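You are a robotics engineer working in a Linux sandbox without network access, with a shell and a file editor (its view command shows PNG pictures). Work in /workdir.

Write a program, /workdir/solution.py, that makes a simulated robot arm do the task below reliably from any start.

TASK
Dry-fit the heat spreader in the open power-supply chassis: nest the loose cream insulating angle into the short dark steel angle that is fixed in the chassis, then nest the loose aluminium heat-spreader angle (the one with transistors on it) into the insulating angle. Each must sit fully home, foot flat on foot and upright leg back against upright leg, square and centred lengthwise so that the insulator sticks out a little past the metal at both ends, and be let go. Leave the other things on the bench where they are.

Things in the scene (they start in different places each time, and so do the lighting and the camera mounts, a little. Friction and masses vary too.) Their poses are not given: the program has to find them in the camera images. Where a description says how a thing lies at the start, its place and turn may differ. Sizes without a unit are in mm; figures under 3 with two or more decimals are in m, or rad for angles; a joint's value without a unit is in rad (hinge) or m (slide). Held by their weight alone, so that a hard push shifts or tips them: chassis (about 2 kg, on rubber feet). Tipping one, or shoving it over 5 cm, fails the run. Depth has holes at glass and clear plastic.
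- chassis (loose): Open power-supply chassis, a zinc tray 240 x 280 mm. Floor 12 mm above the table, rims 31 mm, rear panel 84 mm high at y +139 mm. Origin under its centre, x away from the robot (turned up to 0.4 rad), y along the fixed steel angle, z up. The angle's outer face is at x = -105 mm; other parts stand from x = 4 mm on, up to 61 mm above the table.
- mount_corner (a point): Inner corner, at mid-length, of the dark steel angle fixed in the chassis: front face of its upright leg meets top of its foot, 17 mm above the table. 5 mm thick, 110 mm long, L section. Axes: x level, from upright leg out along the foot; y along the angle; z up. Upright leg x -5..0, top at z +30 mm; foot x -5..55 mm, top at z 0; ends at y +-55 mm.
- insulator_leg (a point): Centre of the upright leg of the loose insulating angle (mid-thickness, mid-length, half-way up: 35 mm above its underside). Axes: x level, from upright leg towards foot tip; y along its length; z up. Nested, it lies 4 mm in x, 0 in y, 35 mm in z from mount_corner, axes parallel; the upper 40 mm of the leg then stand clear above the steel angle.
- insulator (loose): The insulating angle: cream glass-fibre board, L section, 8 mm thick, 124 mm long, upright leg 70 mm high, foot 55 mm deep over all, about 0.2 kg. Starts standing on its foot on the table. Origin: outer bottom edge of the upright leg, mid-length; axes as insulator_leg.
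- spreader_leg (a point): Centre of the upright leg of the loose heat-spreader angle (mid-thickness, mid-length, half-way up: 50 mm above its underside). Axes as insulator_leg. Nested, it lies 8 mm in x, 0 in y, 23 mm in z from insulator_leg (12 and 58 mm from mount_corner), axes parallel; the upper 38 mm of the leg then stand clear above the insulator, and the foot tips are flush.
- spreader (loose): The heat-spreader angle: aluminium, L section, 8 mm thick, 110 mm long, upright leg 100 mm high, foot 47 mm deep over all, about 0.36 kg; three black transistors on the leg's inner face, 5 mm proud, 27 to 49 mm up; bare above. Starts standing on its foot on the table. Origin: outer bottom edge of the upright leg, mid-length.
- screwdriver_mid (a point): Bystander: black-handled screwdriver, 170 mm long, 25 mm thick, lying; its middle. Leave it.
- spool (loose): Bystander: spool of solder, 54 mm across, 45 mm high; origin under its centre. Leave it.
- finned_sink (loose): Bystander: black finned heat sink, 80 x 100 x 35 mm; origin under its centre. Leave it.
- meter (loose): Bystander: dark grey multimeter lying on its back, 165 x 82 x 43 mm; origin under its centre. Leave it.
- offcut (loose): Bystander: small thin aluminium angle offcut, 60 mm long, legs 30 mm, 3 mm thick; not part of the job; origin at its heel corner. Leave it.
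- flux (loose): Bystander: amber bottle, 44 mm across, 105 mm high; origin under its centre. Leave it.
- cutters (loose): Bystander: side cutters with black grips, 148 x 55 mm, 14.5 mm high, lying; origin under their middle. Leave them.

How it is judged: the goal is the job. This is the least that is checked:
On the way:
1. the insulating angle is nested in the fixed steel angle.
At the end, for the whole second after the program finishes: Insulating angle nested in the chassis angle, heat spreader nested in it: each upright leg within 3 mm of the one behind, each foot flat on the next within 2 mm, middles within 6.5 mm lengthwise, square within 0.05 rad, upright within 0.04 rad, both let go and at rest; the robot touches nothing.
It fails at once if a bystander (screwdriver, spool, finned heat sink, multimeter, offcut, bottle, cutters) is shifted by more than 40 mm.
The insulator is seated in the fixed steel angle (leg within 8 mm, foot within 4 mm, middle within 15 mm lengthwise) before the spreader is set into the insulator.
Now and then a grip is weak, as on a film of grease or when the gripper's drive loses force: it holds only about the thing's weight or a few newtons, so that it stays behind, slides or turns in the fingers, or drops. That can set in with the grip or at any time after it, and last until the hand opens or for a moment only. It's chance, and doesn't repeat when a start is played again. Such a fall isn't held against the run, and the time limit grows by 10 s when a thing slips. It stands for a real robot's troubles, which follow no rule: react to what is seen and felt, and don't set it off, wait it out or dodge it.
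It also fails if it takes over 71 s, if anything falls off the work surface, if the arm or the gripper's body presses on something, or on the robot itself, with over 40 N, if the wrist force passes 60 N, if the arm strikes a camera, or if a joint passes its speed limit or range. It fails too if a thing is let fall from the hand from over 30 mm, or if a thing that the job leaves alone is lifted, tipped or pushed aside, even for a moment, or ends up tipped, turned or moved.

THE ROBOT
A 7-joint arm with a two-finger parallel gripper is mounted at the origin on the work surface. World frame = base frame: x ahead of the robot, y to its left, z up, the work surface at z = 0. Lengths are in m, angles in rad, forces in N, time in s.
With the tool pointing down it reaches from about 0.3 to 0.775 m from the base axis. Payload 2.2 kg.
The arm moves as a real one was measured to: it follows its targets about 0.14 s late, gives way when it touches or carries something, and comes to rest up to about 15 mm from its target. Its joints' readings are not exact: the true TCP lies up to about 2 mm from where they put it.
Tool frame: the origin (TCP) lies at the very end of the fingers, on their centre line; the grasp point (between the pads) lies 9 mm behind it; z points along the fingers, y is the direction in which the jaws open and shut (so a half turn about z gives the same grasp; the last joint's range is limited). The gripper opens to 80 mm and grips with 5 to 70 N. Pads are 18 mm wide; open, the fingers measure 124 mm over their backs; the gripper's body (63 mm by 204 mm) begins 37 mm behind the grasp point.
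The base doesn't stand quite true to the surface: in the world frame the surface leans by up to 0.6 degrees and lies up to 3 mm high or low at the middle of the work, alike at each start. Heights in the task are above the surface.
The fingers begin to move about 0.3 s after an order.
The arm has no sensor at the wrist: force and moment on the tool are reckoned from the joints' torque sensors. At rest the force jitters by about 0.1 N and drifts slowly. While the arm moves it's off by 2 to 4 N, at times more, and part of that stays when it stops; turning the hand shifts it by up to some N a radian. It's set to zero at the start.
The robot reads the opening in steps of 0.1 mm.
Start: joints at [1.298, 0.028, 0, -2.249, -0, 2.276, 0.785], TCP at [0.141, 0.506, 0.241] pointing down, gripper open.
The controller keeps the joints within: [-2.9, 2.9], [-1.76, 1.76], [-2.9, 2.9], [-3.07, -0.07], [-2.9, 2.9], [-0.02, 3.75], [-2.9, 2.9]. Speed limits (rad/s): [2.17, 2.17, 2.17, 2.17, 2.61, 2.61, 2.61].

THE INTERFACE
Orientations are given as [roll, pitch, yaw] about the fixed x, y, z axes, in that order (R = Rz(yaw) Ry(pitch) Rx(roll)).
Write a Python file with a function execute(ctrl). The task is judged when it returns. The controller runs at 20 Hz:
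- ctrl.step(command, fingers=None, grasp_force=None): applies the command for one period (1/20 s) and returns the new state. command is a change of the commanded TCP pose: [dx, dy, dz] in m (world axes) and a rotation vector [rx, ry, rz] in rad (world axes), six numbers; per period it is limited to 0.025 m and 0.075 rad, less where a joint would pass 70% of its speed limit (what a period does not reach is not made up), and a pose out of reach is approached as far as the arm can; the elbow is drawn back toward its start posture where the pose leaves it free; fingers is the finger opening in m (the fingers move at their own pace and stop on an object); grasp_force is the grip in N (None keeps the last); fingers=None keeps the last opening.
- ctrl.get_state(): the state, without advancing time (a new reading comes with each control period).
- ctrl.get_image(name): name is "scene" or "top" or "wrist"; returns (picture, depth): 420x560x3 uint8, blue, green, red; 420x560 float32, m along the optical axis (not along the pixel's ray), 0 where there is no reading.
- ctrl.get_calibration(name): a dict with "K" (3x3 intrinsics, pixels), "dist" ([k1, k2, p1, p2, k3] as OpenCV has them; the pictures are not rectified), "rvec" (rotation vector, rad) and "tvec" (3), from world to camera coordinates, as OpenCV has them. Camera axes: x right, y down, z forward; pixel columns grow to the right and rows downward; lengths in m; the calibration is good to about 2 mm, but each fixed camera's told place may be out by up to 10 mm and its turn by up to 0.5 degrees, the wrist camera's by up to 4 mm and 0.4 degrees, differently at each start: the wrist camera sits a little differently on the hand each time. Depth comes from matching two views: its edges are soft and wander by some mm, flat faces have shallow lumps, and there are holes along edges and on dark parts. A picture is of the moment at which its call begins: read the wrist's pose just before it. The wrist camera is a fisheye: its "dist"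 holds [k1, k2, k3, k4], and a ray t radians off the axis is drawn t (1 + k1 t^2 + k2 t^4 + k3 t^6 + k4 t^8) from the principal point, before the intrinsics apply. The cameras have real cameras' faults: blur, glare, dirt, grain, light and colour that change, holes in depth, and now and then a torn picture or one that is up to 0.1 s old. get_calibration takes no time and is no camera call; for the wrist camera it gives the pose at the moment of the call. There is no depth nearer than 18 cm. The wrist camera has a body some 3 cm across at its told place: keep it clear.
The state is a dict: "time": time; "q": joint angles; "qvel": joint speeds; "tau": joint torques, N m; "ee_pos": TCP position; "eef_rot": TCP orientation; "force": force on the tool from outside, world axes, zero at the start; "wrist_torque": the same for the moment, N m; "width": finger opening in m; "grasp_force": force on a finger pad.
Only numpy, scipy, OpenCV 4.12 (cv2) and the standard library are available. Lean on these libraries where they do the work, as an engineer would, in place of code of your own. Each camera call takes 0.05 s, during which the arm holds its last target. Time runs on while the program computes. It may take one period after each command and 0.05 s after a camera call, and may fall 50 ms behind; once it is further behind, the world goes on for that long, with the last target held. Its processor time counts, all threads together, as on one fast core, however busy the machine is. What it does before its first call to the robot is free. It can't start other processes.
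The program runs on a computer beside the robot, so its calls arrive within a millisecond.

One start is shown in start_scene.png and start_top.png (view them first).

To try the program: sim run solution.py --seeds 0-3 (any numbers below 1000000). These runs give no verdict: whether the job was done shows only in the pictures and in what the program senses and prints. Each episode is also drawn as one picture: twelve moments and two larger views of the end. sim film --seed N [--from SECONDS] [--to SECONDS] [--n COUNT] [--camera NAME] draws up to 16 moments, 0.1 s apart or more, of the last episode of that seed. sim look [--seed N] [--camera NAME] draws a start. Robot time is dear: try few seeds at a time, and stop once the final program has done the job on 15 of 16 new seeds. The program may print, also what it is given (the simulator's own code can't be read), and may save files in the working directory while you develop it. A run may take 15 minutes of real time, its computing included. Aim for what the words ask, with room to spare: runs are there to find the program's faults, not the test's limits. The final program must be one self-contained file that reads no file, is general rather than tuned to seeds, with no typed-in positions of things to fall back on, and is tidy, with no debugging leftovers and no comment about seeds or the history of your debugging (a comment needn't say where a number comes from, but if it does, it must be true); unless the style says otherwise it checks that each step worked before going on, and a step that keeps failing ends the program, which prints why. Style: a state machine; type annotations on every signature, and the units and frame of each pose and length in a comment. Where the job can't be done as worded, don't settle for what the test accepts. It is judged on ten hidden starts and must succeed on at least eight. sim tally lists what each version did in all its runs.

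View /workdir/start_scene.png

View /workdir/start_top.png

```bash
cd /workdir; ls -la; sim --help; sim run --help; sim look --help; sim film --help; nproc; python3 -c "import cv2,scipy,numpy;print(cv2.__version__,scipy.__version__,numpy.__version__)"; python3 -c "import matplotlib"
```

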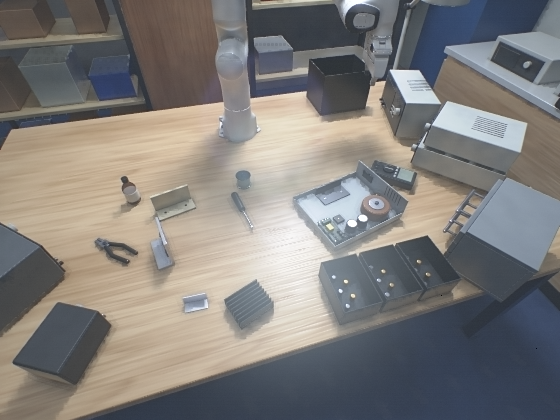

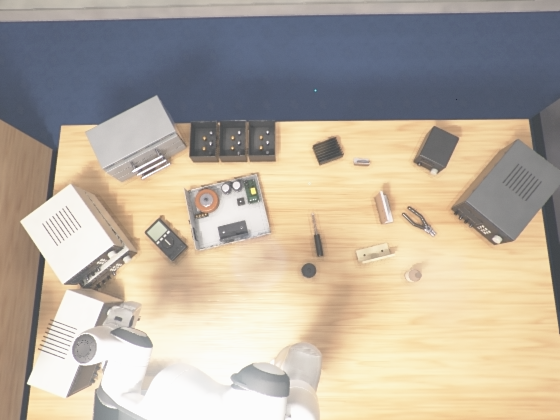

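```text
total 564
drwxr-xr-x  3 agent agent   4096 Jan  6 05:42 .
drwxr-xr-x 23 root  root    4096 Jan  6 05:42 ..
drwxr-xr-x  2 agent agent   4096 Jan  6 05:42 pics
-rw-r--r--  1 agent agent 299970 Jan  1  1970 start_scene.png
-rw-r--r--  1 agent agent 259136 Jan  1  1970 start_top.png
usage: sim [-h] {run,look,film,tally} ...

positional arguments:
  {run,look,film,tally}

options:
  -h, --help            show this help message and exit
usage: sim run [-h] [--seeds SEEDS] [--film] program

positional arguments:
  program

options:
  -h, --help     show this help message and exit
  --seeds SEEDS
  --film
usage: sim look [-h] [--seed SEED] [--camera CAMERA]

options:
  -h, --help       show this help message and exit
  --seed SEED
  --camera CAMERA
usage: sim film [-h] [--seed SEED] [--from START] [--to STOP] [--n N]
                [--camera CAMERA]

options:
  -h, --help       show this help message and exit
  --seed SEED
  --from START
  --to STOP
  --n N
  --camera CAMERA
4
4.12.0 1.16.1 2.3.5
Traceback (most recent call last):
  File "<string>", line 1, in <module>
    import matplotlib
ModuleNotFoundError: No module named 'matplotlib'
```

```bash
cd /workdir; ls pics; sim tally; for s in 1 2 3; do sim look --seed $s; done; sim look --seed 1 --camera wrist; ls pics
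```

```text
no runs yet
picture: /workdir/pics/look_1.png
picture: /workdir/pics/look_2.png
picture: /workdir/pics/look_3.png
picture: /workdir/pics/look_4.png
look_1.png
look_2.png
look_3.png
look_4.png
```

View /workdir/pics/look_1.png

View /workdir/pics/look_2.png

View /workdir/pics/look_3.png

View /workdir/pics/look_4.png

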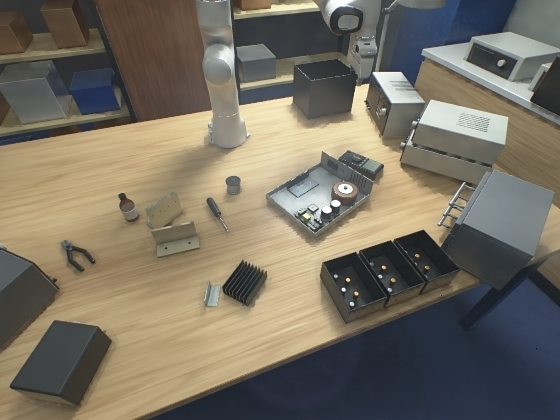

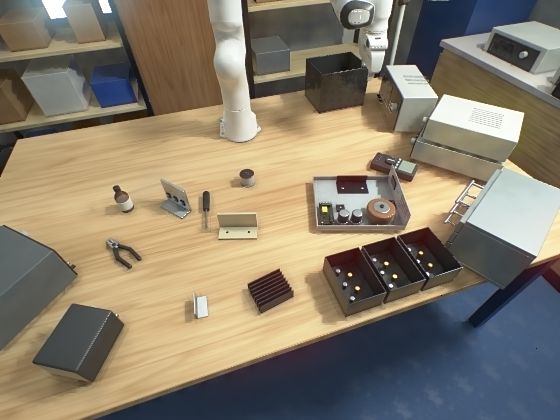

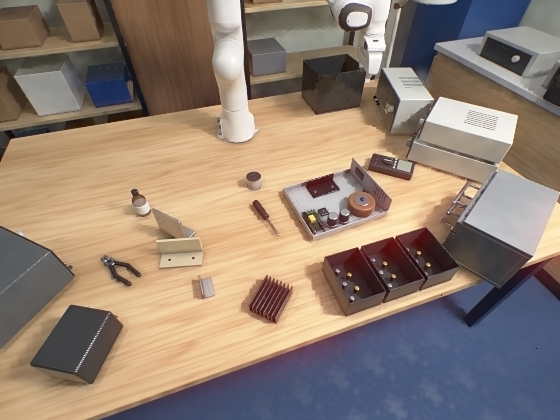

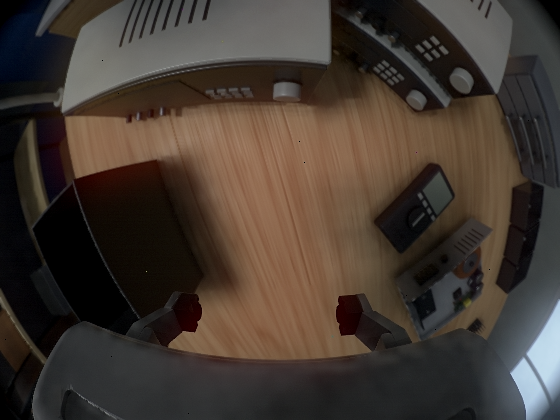

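```bash
cd /workdir; mkdir -p data; cat > explore.py <<'E'
import numpy as np, pickle, time
from scipy.spatial.transform import Rotation as Rot
def execute(ctrl):
    shots=[]; log=[]
    def shot(n):
        s=ctrl.get_state(); c=ctrl.get_calibration(n); im,d=ctrl.get_image(n)
        shots.append(dict(name=n,state=s,cal=c,im=im,d=d))
    s=ctrl.get_state(); print(s)
    for n in ('top','scene','wrist','top','scene'):
        shot(n)
    for k in shots[:3]: print(k['name'],k['cal'])
    cmd=[np.array(s['ee_pos']),Rot.from_euler('xyz',s['eef_rot'])]
    def move(p,yaw,T):
        R=Rot.from_euler('xyz',[np.pi,0,yaw]); p=np.array(p)
        n=int(T*20); dp=p-cmd[0]; dr=(R*cmd[1].inv()).as_rotvec(); u0=0
        for i in range(1,n+16):
            t=min(1,i/n); u=t**3*(10-15*t+6*t*t)
            s=ctrl.step(np.r_[dp,dr]*(u-u0)); u0=u; log.append((cmd[0]+dp*u,s))
        cmd[0]=p; cmd[1]=R
        print(p,np.round(np.array(s['ee_pos'])-p,4),np.round((Rot.from_euler('xyz',s['eef_rot'])*R.inv()).as_rotvec(),4),np.round(s['force'],2),np.round(s['q'],2))
    move([0.40,0.2,0.24],0,2.0); shot('wrist');shot('top');shot('scene')
    move([0.42,0.2,0.14],0,1.0); shot('wrist');shot('wrist')
    move([0.50,0.2,0.14],0,1.0); shot('wrist')
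    move([0.42,-0.2,0.24],0,2.0); shot('wrist');shot('top');shot('scene')
    move([0.42,-0.2,0.17],0,1.0); shot('wrist');shot('wrist')
    pickle.dump((shots,log),open('data/ex_%d.pkl'%int(time.time()*1000),'wb'))
E
time sim run explore.py --seeds 1-3; ls data
```

```text
seed 1: ran (12.85 s)
  peaks (forces smoothed over 0.04 s; joint_speed as a share of its limit): {'wrist_N': 1.27, 'joint_speed': 0.27}
  printed:
    {'time': 0.0, 'q': array([ 1.29790545e+00,  2.81153598e-02, -9.62538493e-04, -2.24819495e+00,
            8.31461312e-06,  2.27623664e+00,  7.85387012e-01]), 'qvel': array([-0.00113275, -0.00033455,  0.00150092,  0.00134044,  0.00104583,
            0.00048633,  0.00042223]), 'tau': array([  0.18529232, -29.08657093,   0.26987776,  20.95520763,
             0.48216344,   2.30943003,  -0.03767111]), 'ee_pos': array([0.14202744, 0.50559051, 0.24115962]), 'eef_rot': array([3.14157193e+00, 7.36606987e-05, 1.29694790e+00]), 'force': array([0., 0., 0.]), 'wrist_torque': array([ 0.00422212, -0.00966001,  0.00285801]), 'grasp_force': 0.0, 'width': 0.080496}
    top {'K': array([[378.23625,   0.     , 281.32   ],
           [  0.     , 377.85125, 210.3925 ],
           [  0.     ,   0.     ,   1.     ]]), 'dist': array([-5.334e-02,  6.130e-02,  9.000e-05,  2.300e-04, -2.032e-02]), 'rvec': array([ 2.10054338, -2.14331563,  0.1957568 ]), 'tvec': array([0.04579167, 0.54345603, 1.38499151])}
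    scene {'K': array([[305.08333333,   0.        , 279.79166667],
           [  0.        , 305.08333333, 209.79166667],
           [  0.        ,   0.        ,   1.        ]]), 'dist': array([0., 0., 0., 0., 0.]), 'rvec': array([ 2.00835506,  1.39393997, -0.55889414]), 'tvec': array([-0.22543725, -0.32262355,  1.35541501])}
    wrist {'K': array([[216.734 ,   0.    , 282.0725],
           [  0.    , 216.86  , 227.707 ],
           [  0.    ,   0.    ,   1.    ]]), 'dist': array([-0.02382,  0.00268, -0.0012 , -0.0003 ]), 'rvec': array([-2.73365893,  0.37611933,  0.0744057 ]), 'tvec': array([-0.0062454 ,  0.43660766,  0.53739566])}
    [0.4  0.2  0.24] [-0.0027 -0.0008 -0.0024] [-0.0023  0.0072  0.0164] [-5.97  2.42 -1.36] [ 0.69 -0.2  -0.23 -2.51 -0.06  2.31  1.28]
    [0.42 0.2  0.14] [-0.0038 -0.0014 -0.0022] [-0.0133 -0.0003 -0.0045] [-5.05  0.26 -0.44] [ 0.59  0.07 -0.14 -2.53 -0.    2.59  1.24]
    [0.5  0.2  0.14] [-0.0036 -0.0012 -0.0015] [-0.0096 -0.0112 -0.0046] [-5.68  1.53  0.09] [ 0.48  0.24 -0.09 -2.28  0.02  2.53  1.16]
    [ 0.42 -0.2   0.24] [ 0.0013  0.0025 -0.0058] [-0.0038 -0.0009 -0.009 ] [-3.29  1.83  0.13] [-0.15 -0.13 -0.29 -2.46 -0.06  2.33  0.4 ]
    [ 0.42 -0.2   0.17] [-0.0006  0.0017 -0.0008] [-0.0094  0.0142 -0.0034] [-1.57  1.32  0.96] [-0.28  0.   -0.16 -2.5  -0.02  2.5   0.37]
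seed 2: ran (12.85 s)
  peaks (forces smoothed over 0.04 s; joint_speed as a share of its limit): {'wrist_N': 1.26, 'joint_speed': 0.27}
  printed:
    {'time': 0.0, 'q': array([ 1.29794639e+00,  2.81164009e-02, -9.42976485e-04, -2.24816751e+00,
           -2.47767030e-05,  2.27626104e+00,  7.85407282e-01]), 'qvel': array([ 7.87997615e-04,  1.84257433e-04,  8.76232062e-04, -7.32430057e-04,
            8.85315221e-04, -1.77154514e-04,  2.02842331e-05]), 'tau': array([  0.18447206, -29.09151024,   0.26183516,  20.94874324,
             0.47884418,   2.30772849,  -0.04340745]), 'ee_pos': array([0.14200473, 0.5056139 , 0.24117312]), 'eef_rot': array([3.14154728e+00, 2.28619642e-05, 1.29700958e+00]), 'force': array([0., 0., 0.]), 'wrist_torque': array([ 0.00106333,  0.00554744, -0.00302134]), 'grasp_force': 0.0, 'width': 0.080496}
    top {'K': array([[378.23625,   0.     , 281.32   ],
           [  0.     , 377.85125, 210.3925 ],
           [  0.     ,   0.     ,   1.     ]]), 'dist': array([-5.334e-02,  6.130e-02,  9.000e-05,  2.300e-04, -2.032e-02]), 'rvec': array([ 2.15180858, -2.11753497,  0.22402202]), 'tvec': array([0.00740664, 0.55929372, 1.3932379 ])}
    scene {'K': array([[305.08333333,   0.        , 279.79166667],
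           [  0.        , 305.08333333, 209.79166667],
           [  0.        ,   0.        ,   1.        ]]), 'dist': array([0., 0., 0., 0., 0.]), 'rvec': array([ 2.01158763,  1.45488423, -0.58695694]), 'tvec': array([-0.18547719, -0.34751534,  1.37610365])}
    wrist {'K': array([[216.734 ,   0.    , 282.0725],
           [  0.    , 216.86  , 227.707 ],
           [  0.    ,   0.    ,   1.    ]]), 'dist': array([-0.02382,  0.00268, -0.0012 , -0.0003 ]), 'rvec': array([-2.73365893,  0.37611933,  0.0744057 ]), 'tvec': array([-0.00625442,  0.43660929,  0.53739763])}
    [0.4  0.2  0.24] [-0.0027 -0.0009 -0.0024] [-0.0023  0.0072  0.0163] [-1.02 -1.17 -1.62] [ 0.69 -0.2  -0.23 -2.51 -0.06  2.31  1.28]
    [0.42 0.2  0.14] [-0.0038 -0.0014 -0.0022] [-0.0132 -0.0003 -0.0046] [ 0.85 -0.37  2.17] [ 0.59  0.07 -0.14 -2.53 -0.    2.59  1.24]
    [0.5  0.2  0.14] [-0.0036 -0.0012 -0.0016] [-0.0096 -0.0111 -0.0047] [-0.64 -3.19 -0.7 ] [ 0.48  0.24 -0.09 -2.28  0.02  2.53  1.16]
    [ 0.42 -0.2   0.24] [ 0.0013  0.0025 -0.0058] [-0.0037 -0.0008 -0.0092] [-2.51 -2.73  0.03] [-0.15 -0.13 -0.29 -2.46 -0.06  2.33  0.4 ]
    [ 0.42 -0.2   0.17] [-0.0005  0.0016 -0.0008] [-0.0094  0.0142 -0.0034] [-1.1  -3.66  0.5 ] [-0.28  0.   -0.16 -2.5  -0.02  2.5   0.37]
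seed 3: ran (12.85 s)
  peaks (forces smoothed over 0.04 s; joint_speed as a share of its limit): {'wrist_N': 1.27, 'joint_speed': 0.27}
  printed:
    {'time': 0.0, 'q': array([ 1.29791689e+00,  2.81109282e-02, -9.73355289e-04, -2.24817097e+00,
            4.92506267e-05,  2.27622061e+00,  7.85416872e-01]), 'qvel': array([ 0.00010925,  0.00044089, -0.00015963, -0.00042968,  0.00025534,
           -0.00129187, -0.00014929]), 'tau': array([  0.18993536, -29.08921229,   0.26464462,  20.94382886,
             0.47870428,   2.31085187,  -0.03654804]), 'ee_pos': array([0.14202461, 0.50559818, 0.24117094]), 'eef_rot': array([-3.14158252e+00,  6.12724015e-05,  1.29689212e+00]), 'force': array([0., 0., 0.]), 'wrist_torque': array([-0.00281   , -0.00390641, -0.00597358]), 'grasp_force': 0.0, 'width': 0.080496}
    top {'K': array([[378.23625,   0.     , 281.32   ],
           [  0.     , 377.85125, 210.3925 ],
           [  0.     ,   0.     ,   1.     ]]), 'dist': array([-5.334e-02,  6.130e-02,  9.000e-05,  2.300e-04, -2.032e-02]), 'rvec': array([ 2.16346121, -2.11340222,  0.16938293]), 'tvec': array([0.0227117 , 0.53411482, 1.40525838])}
    scene {'K': array([[305.08333333,   0.        , 279.79166667],
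           [  0.        , 305.08333333, 209.79166667],
           [  0.        ,   0.        ,   1.        ]]), 'dist': array([0., 0., 0., 0., 0.]), 'rvec': array([ 2.01516616,  1.44572353, -0.57560652]), 'tvec': array([-0.18844477, -0.35078848,  1.37819194])}
    wrist {'K': array([[216.734 ,   0.    , 282.0725],
           [  0.    , 216.86  , 227.707 ],
           [  0.    ,   0.    ,   1.    ]]), 'dist': array([-0.02382,  0.00268, -0.0012 , -0.0003 ]), 'rvec': array([-2.73365893,  0.37611933,  0.0744057 ]), 'tvec': array([-0.00624672,  0.43660787,  0.53739583])}
    [0.4  0.2  0.24] [-0.0027 -0.0008 -0.0024] [-0.0024  0.0071  0.0165] [-0.15 -2.99 -3.06] [ 0.69 -0.2  -0.23 -2.51 -0.06  2.31  1.28]
    [0.42 0.2  0.14] [-0.0038 -0.0014 -0.0022] [-0.0133 -0.0004 -0.0045] [-2.88 -2.3  -0.43] [ 0.59  0.07 -0.14 -2.53 -0.    2.59  1.24]
    [0.5  0.2  0.14] [-0.0036 -0.0012 -0.0015] [-0.0096 -0.0112 -0.0045] [-0.01 -1.55  0.91] [ 0.48  0.24 -0.09 -2.28  0.02  2.53  1.16]
    [ 0.42 -0.2   0.24] [ 0.0012  0.0025 -0.0059] [-0.0038 -0.0008 -0.009 ] [-0.44 -1.62 -2.26] [-0.15 -0.13 -0.29 -2.46 -0.06  2.33  0.4 ]
    [ 0.42 -0.2   0.17] [-0.0006  0.0017 -0.0008] [-0.0094  0.0143 -0.0032] [-0.28 -2.12 -0.92] [-0.28  0.   -0.16 -2.5  -0.02  2.5   0.37]
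seed 1 drawn, picture: /workdir/pics/film_3_1.png
seed 2 drawn, picture: /workdir/pics/film_3_2.png
seed 3 drawn, picture: /workdir/pics/film_3_3.png
3 run
ex_1799214914524.pkl
ex_1799214914606.pkl
ex_1799214915312.pkl

real	0m18.545s
user	0m0.032s
sys	0m0.010s
```

```bash
cd /workdir; cat > v.py <<'E'
import pickle,glob,numpy as np,cv2
from scipy.spatial.transform import Rotation as Rot
def rays(sh):
    c=sh['cal']; u,v=np.meshgrid(np.arange(560.),np.arange(420.)); p=np.stack([u,v],-1).reshape(-1,1,2)
    n=cv2.fisheye.undistortPoints(p,c['K'],c['dist']) if sh['name']=='wrist' else cv2.undistortPoints(p,c['K'],c['dist'])
    return np.c_[n.reshape(-1,2),np.ones(len(p))].reshape(420,560,3)
def cloud(sh):
    c=sh['cal'];R=Rot.from_rotvec(c['rvec']).as_matrix()
    return (rays(sh)*sh['d'][...,None]-c['tvec'])@R
def hcol(sh,lo=-.01,hi=.11):
    z=cloud(sh)[...,2]; h=cv2.applyColorMap(np.clip((z-lo)/(hi-lo)*255,0,255).astype('u1'),cv2.COLORMAP_TURBO);h[sh['d']==0]=0;return h
if __name__=='__main__':
  for i,f in enumerate(sorted(glob.glob('data/ex*'))):
    S,log=pickle.load(open(f,'rb'))
    sh=S[2];R=Rot.from_rotvec(sh['cal']['rvec']).as_matrix();C=-R.T@sh['cal']['tvec'];Rt=Rot.from_euler('xyz',sh['state']['eef_rot']).as_matrix()
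    print(Rt.T@(C-sh['state']['ee_pos']),np.round(Rt.T@R.T,3))
    cv2.imwrite(f'pics/a{i}.png',np.vstack([np.hstack([S[k]['im'],hcol(S[k])]) for k in (0,1,5)]))
    cv2.imwrite(f'pics/b{i}.png',np.vstack([np.hstack([S[k]['im'],hcol(S[k])]) for k in (8,11,14)]))
E
python3 v.py
```

View /workdir/pics/a0.png

View /workdir/pics/b0.png

```text
[ 0.08128164  0.0063553  -0.09296584] [[ 0.    -0.927 -0.375]
 [ 1.     0.001 -0.001]
 [ 0.001 -0.375  0.927]]
[ 0.0812776   0.00631827 -0.09295487] [[ 0.    -0.927 -0.375]
 [ 1.     0.001 -0.001]
 [ 0.001 -0.375  0.927]]
[ 0.08126671  0.00634974 -0.09293137] [[ 0.    -0.927 -0.375]
 [ 1.     0.001 -0.001]
 [ 0.001 -0.375  0.927]]
```

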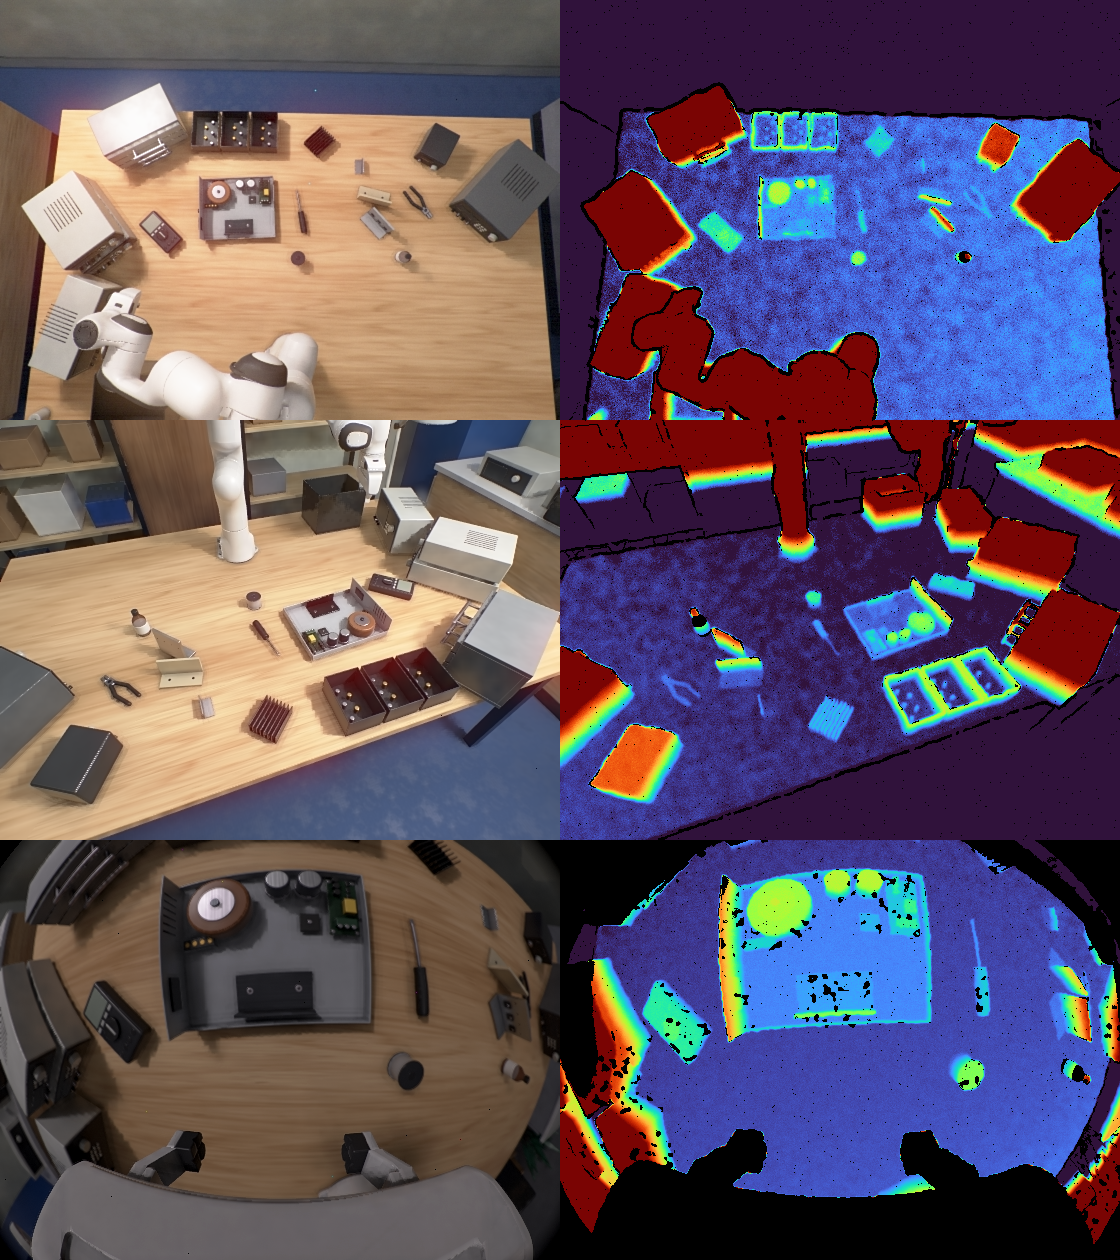

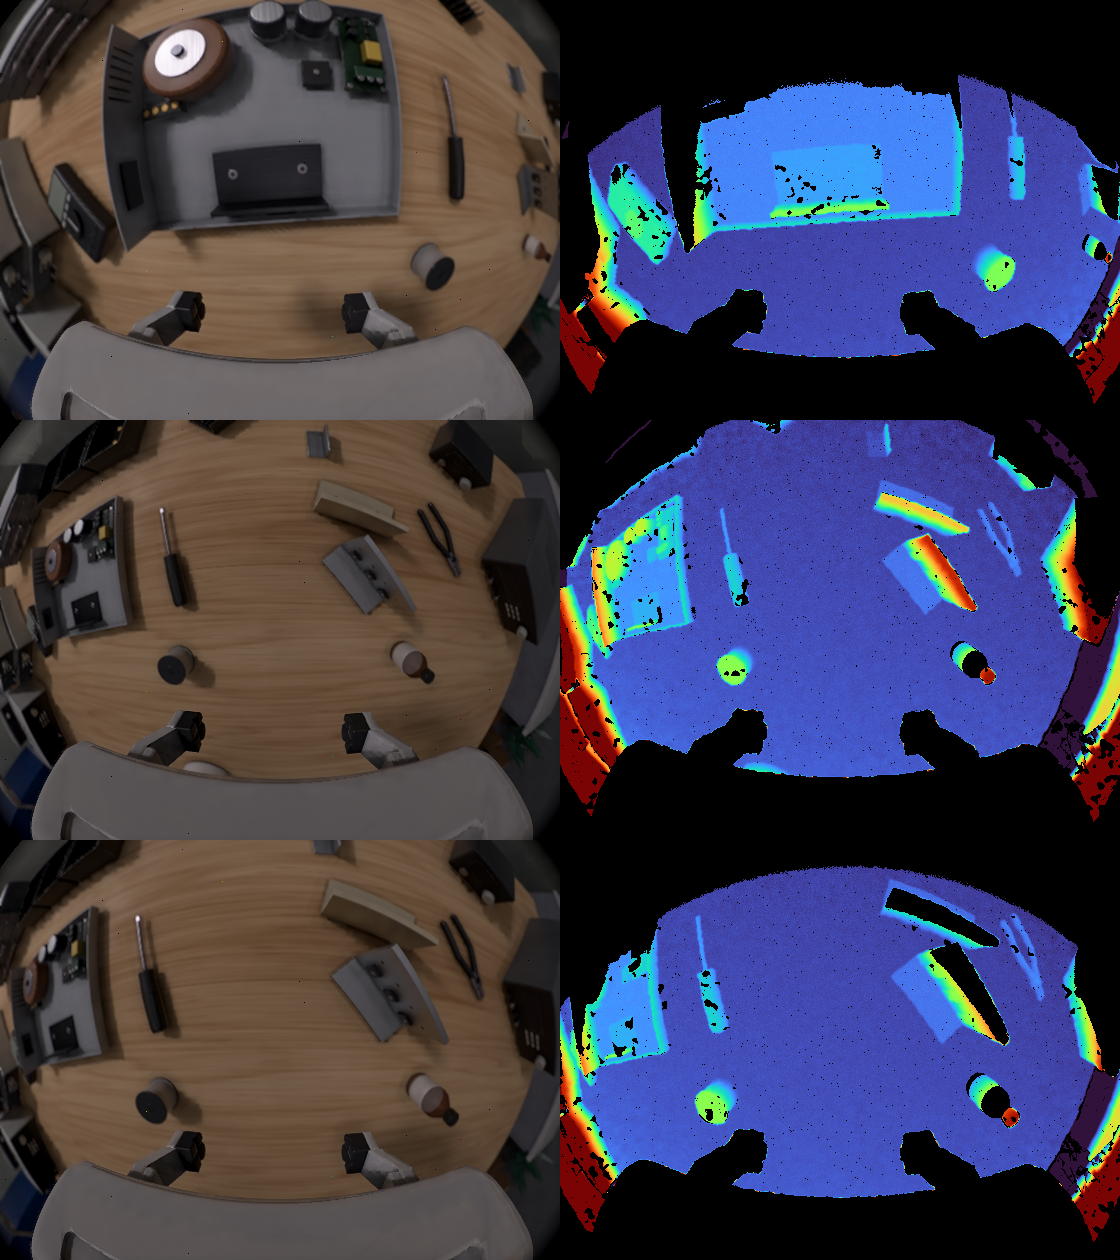

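```bash
cd /workdir; cat > v2.py <<'E'
from v import *
rows=[]
for f in sorted(glob.glob('data/ex*')):
    S,log=pickle.load(open(f,'rb'))
    row=[]
    for k in (0,5):
        P=cloud(S[k])[S[k]['d']>0]; P=P[(P[:,0]>.2)&(P[:,0]<.85)&(abs(P[:,1])<.6)]
        m=abs(P[:,2])<.03
        for t in (.01,.006,.004,.004):
            c=np.linalg.lstsq(np.c_[P[m,:2],np.ones(m.sum())],P[m,2],rcond=None)[0]; h=P[:,2]-P[:,:2]@c[:2]-c[2]; m=abs(h)<t
        print(k,c,h[m].std())
        H=np.full((163,300),-1.);np.maximum.at(H,(((.85-P[:,0])/.004).astype(int),((.6-P[:,1])/.004).astype(int)),h)
        im=cv2.applyColorMap(np.clip((H+.01)/.12*255,0,255).astype('u1'),cv2.COLORMAP_TURBO);im[H<-.5]=0
        row.append(cv2.resize(im,None,fx=2.5,fy=2.5,interpolation=cv2.INTER_NEAREST))
    rows.append(np.hstack(row))
cv2.imwrite('pics/h.png',np.vstack(rows))
for c,s in log[50:125:2]: print(round(s['time'],2),np.round(c*1e3,1),np.round((s['ee_pos']-c)*1e3,1),np.round(s['force'],1),np.round(s['wrist_torque'],2))
E
python3 v2.py
for s in 4 5 6 7 8 9 10 11 12 13 14 15; do sim look --seed $s --camera top; done > looks.txt
python3 -c "
import cv2,numpy as np
f=[l.split()[1] for l in open('looks.txt')]
I=[cv2.resize(cv2.imread(x)[120:320,140:470],None,fx=1.6,fy=1.6,interpolation=cv2.INTER_CUBIC) for x in f]
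cv2.imwrite('pics/l.png',np.vstack([np.hstack(I[i:i+3]) for i in range(0,12,3)]))"
```

View /workdir/pics/h.png

View /workdir/pics/l.png

```text
0 [ 0.00078479 -0.00847019  0.00226902] 0.002141703246927587
5 [-0.00682362 -0.00378423  0.00200015] 0.0009443491799650365
0 [ 0.0081362  -0.00044598  0.00470179] 0.002151979595922409
5 [-0.00464643 -0.01022354  0.00097387] 0.0009427359036425283
0 [-0.00070989  0.0050566  -0.00101946] 0.002154093633763653
5 [-0.00672086 -0.00518452  0.00243462] 0.0009832226785405
2.8 [400. 200. 240.] [-3.  -0.4 -2.7] [-5.3  3.6 -2.2] [0.19 0.29 0.19]
2.9 [400. 200. 240.] [-2.8 -0.6 -2.5] [-5.8  3.1 -1.6] [0.15 0.24 0.11]
3.0 [400. 200. 240.] [-2.7 -0.8 -2.4] [-6.   2.4 -1.4] [0.14 0.24 0.07]
3.25 [400.2 200.  239.1] [-2.7 -1.1 -1.3] [-4.8  3.  -1. ] [0.15 0.17 0.13]
3.35 [401.2 200.  234.2] [-3.6 -1.1  3.7] [-5.9  2.9 -0.8] [0.14 0.21 0.11]
3.45 [403.3 200.  223.7] [-4.5 -1.  13.5] [-5.1  2.4  1.3] [0.09 0.07 0.08]
3.55 [406.3 200.  208.3] [-5.3 -0.8 24.1] [-2.2  3.   0.7] [0.12 0.07 0.2 ]
3.65 [410. 200. 190.] [-6.3 -0.6 31.2] [-5.5  1.3  2.4] [ 0.03  0.   -0.01]
3.75 [413.7 200.  171.7] [-7.2 -0.3 32.8] [-3.6  2.2  0. ] [0.11 0.13 0.09]
3.85 [416.7 200.  156.3] [-7.2 -0.1 29.1] [-3.1  0.7  1.6] [ 0.03 -0.06 -0.01]
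3.95 [418.8 200.  145.8] [-6.6 -0.5 20.7] [-4.8  1.5  0.1] [ 0.08  0.01 -0.  ]
4.05 [419.8 200.  140.9] [-6.2 -1.4  9.9] [-3.5  1.5  0.2] [ 0.06 -0.02  0.02]
4.15 [420. 200. 140.] [-6.  -2.3  0.5] [-4.2  1.9  0.6] [ 0.07 -0.04  0.05]
4.25 [420. 200. 140.] [-5.8 -2.6 -3.4] [-4.4  1.  -0.2] [ 0.07  0.06 -0.02]
4.35 [420. 200. 140.] [-5.2 -2.2 -3.2] [-6.4  2.3 -0.7] [0.14 0.21 0.02]
4.45 [420. 200. 140.] [-4.2 -1.8 -2.5] [-5.4 -0.1 -1.4] [ 0.09  0.23 -0.15]
4.55 [420. 200. 140.] [-3.8 -1.5 -2.2] [-4.9  0.3 -1.7] [ 0.12  0.24 -0.09]
4.65 [420. 200. 140.] [-3.7 -1.4 -2.2] [-5.3 -0.1 -1.2] [ 0.09  0.2  -0.14]
4.75 [420. 200. 140.] [-3.8 -1.4 -2.2] [-5.2  0.4 -1.2] [ 0.09  0.2  -0.11]
4.85 [420. 200. 140.] [-3.8 -1.4 -2.2] [-4.9  0.2 -0.6] [ 0.08  0.15 -0.09]
5.05 [420.1 200.  140. ] [-3.9 -1.4 -2.2] [-5.   0.1 -0.4] [ 0.08  0.14 -0.12]
5.15 [422.1 200.  140. ] [-5.9 -1.4 -2.2] [-4.8  0.5  0.1] [ 0.07  0.11 -0.08]
5.25 [428.3 200.  140. ] [-11.1  -1.3  -1.6] [-5.2  2.4 -0.1] [0.11 0.14 0.06]
5.35 [438.8 200.  140. ] [-17.9  -1.5   0.2] [-5.3 -0.2  0. ] [ 0.05  0.17 -0.13]
5.45 [452.5 200.  140. ] [-24.   -2.    2.4] [-6.5 -0.1  0.3] [ 0.05  0.17 -0.16]
5.55 [467.5 200.  140. ] [-27.8  -2.8   4. ] [-4.9  1.5 -0.8] [0.11 0.24 0.02]
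5.65 [481.2 200.  140. ] [-27.8  -3.5   4.9] [-5.5  2.  -2.3] [0.15 0.33 0.04]
5.75 [491.7 200.  140. ] [-23.9  -4.1   4.9] [-3.5  0.3  0.5] [ 0.04  0.03 -0.09]
5.85 [497.9 200.  140. ] [-17.3  -4.2   3.8] [-5.4 -0.4 -0.3] [ 0.03  0.13 -0.18]
5.95 [499.9 200.  140. ] [-10.2  -4.    2. ] [-5.8  1.8 -0.2] [ 0.11  0.1  -0.01]
6.05 [500. 200. 140.] [-5.2 -3.4  0.1] [-3.1  0.4  0.9] [ 0.05 -0.03 -0.06]
6.15 [500. 200. 140.] [-3.5 -2.6 -1.1] [-5.4  1.5 -0.3] [ 0.09  0.13 -0.02]
6.25 [500. 200. 140.] [-3.4 -1.8 -1.5] [-6.4  1.6  0.2] [ 0.11  0.13 -0.02]
6.35 [500. 200. 140.] [-3.6 -1.4 -1.5] [-7.3  1.3 -0.5] [ 0.11  0.23 -0.07]
6.45 [500. 200. 140.] [-3.6 -1.2 -1.5] [-6.9  1.6 -0. ] [ 0.1   0.16 -0.02]
6.55 [500. 200. 140.] [-3.7 -1.2 -1.5] [-5.9  1.6 -0.2] [ 0.11  0.17 -0.01]
6.65 [500. 200. 140.] [-3.6 -1.2 -1.5] [-5.5  1.8  0. ] [0.1  0.12 0.01]
6.75 [500. 200. 140.] [-3.6 -1.2 -1.5] [-5.7  1.5  0.1] [ 0.09  0.14 -0.04]
```

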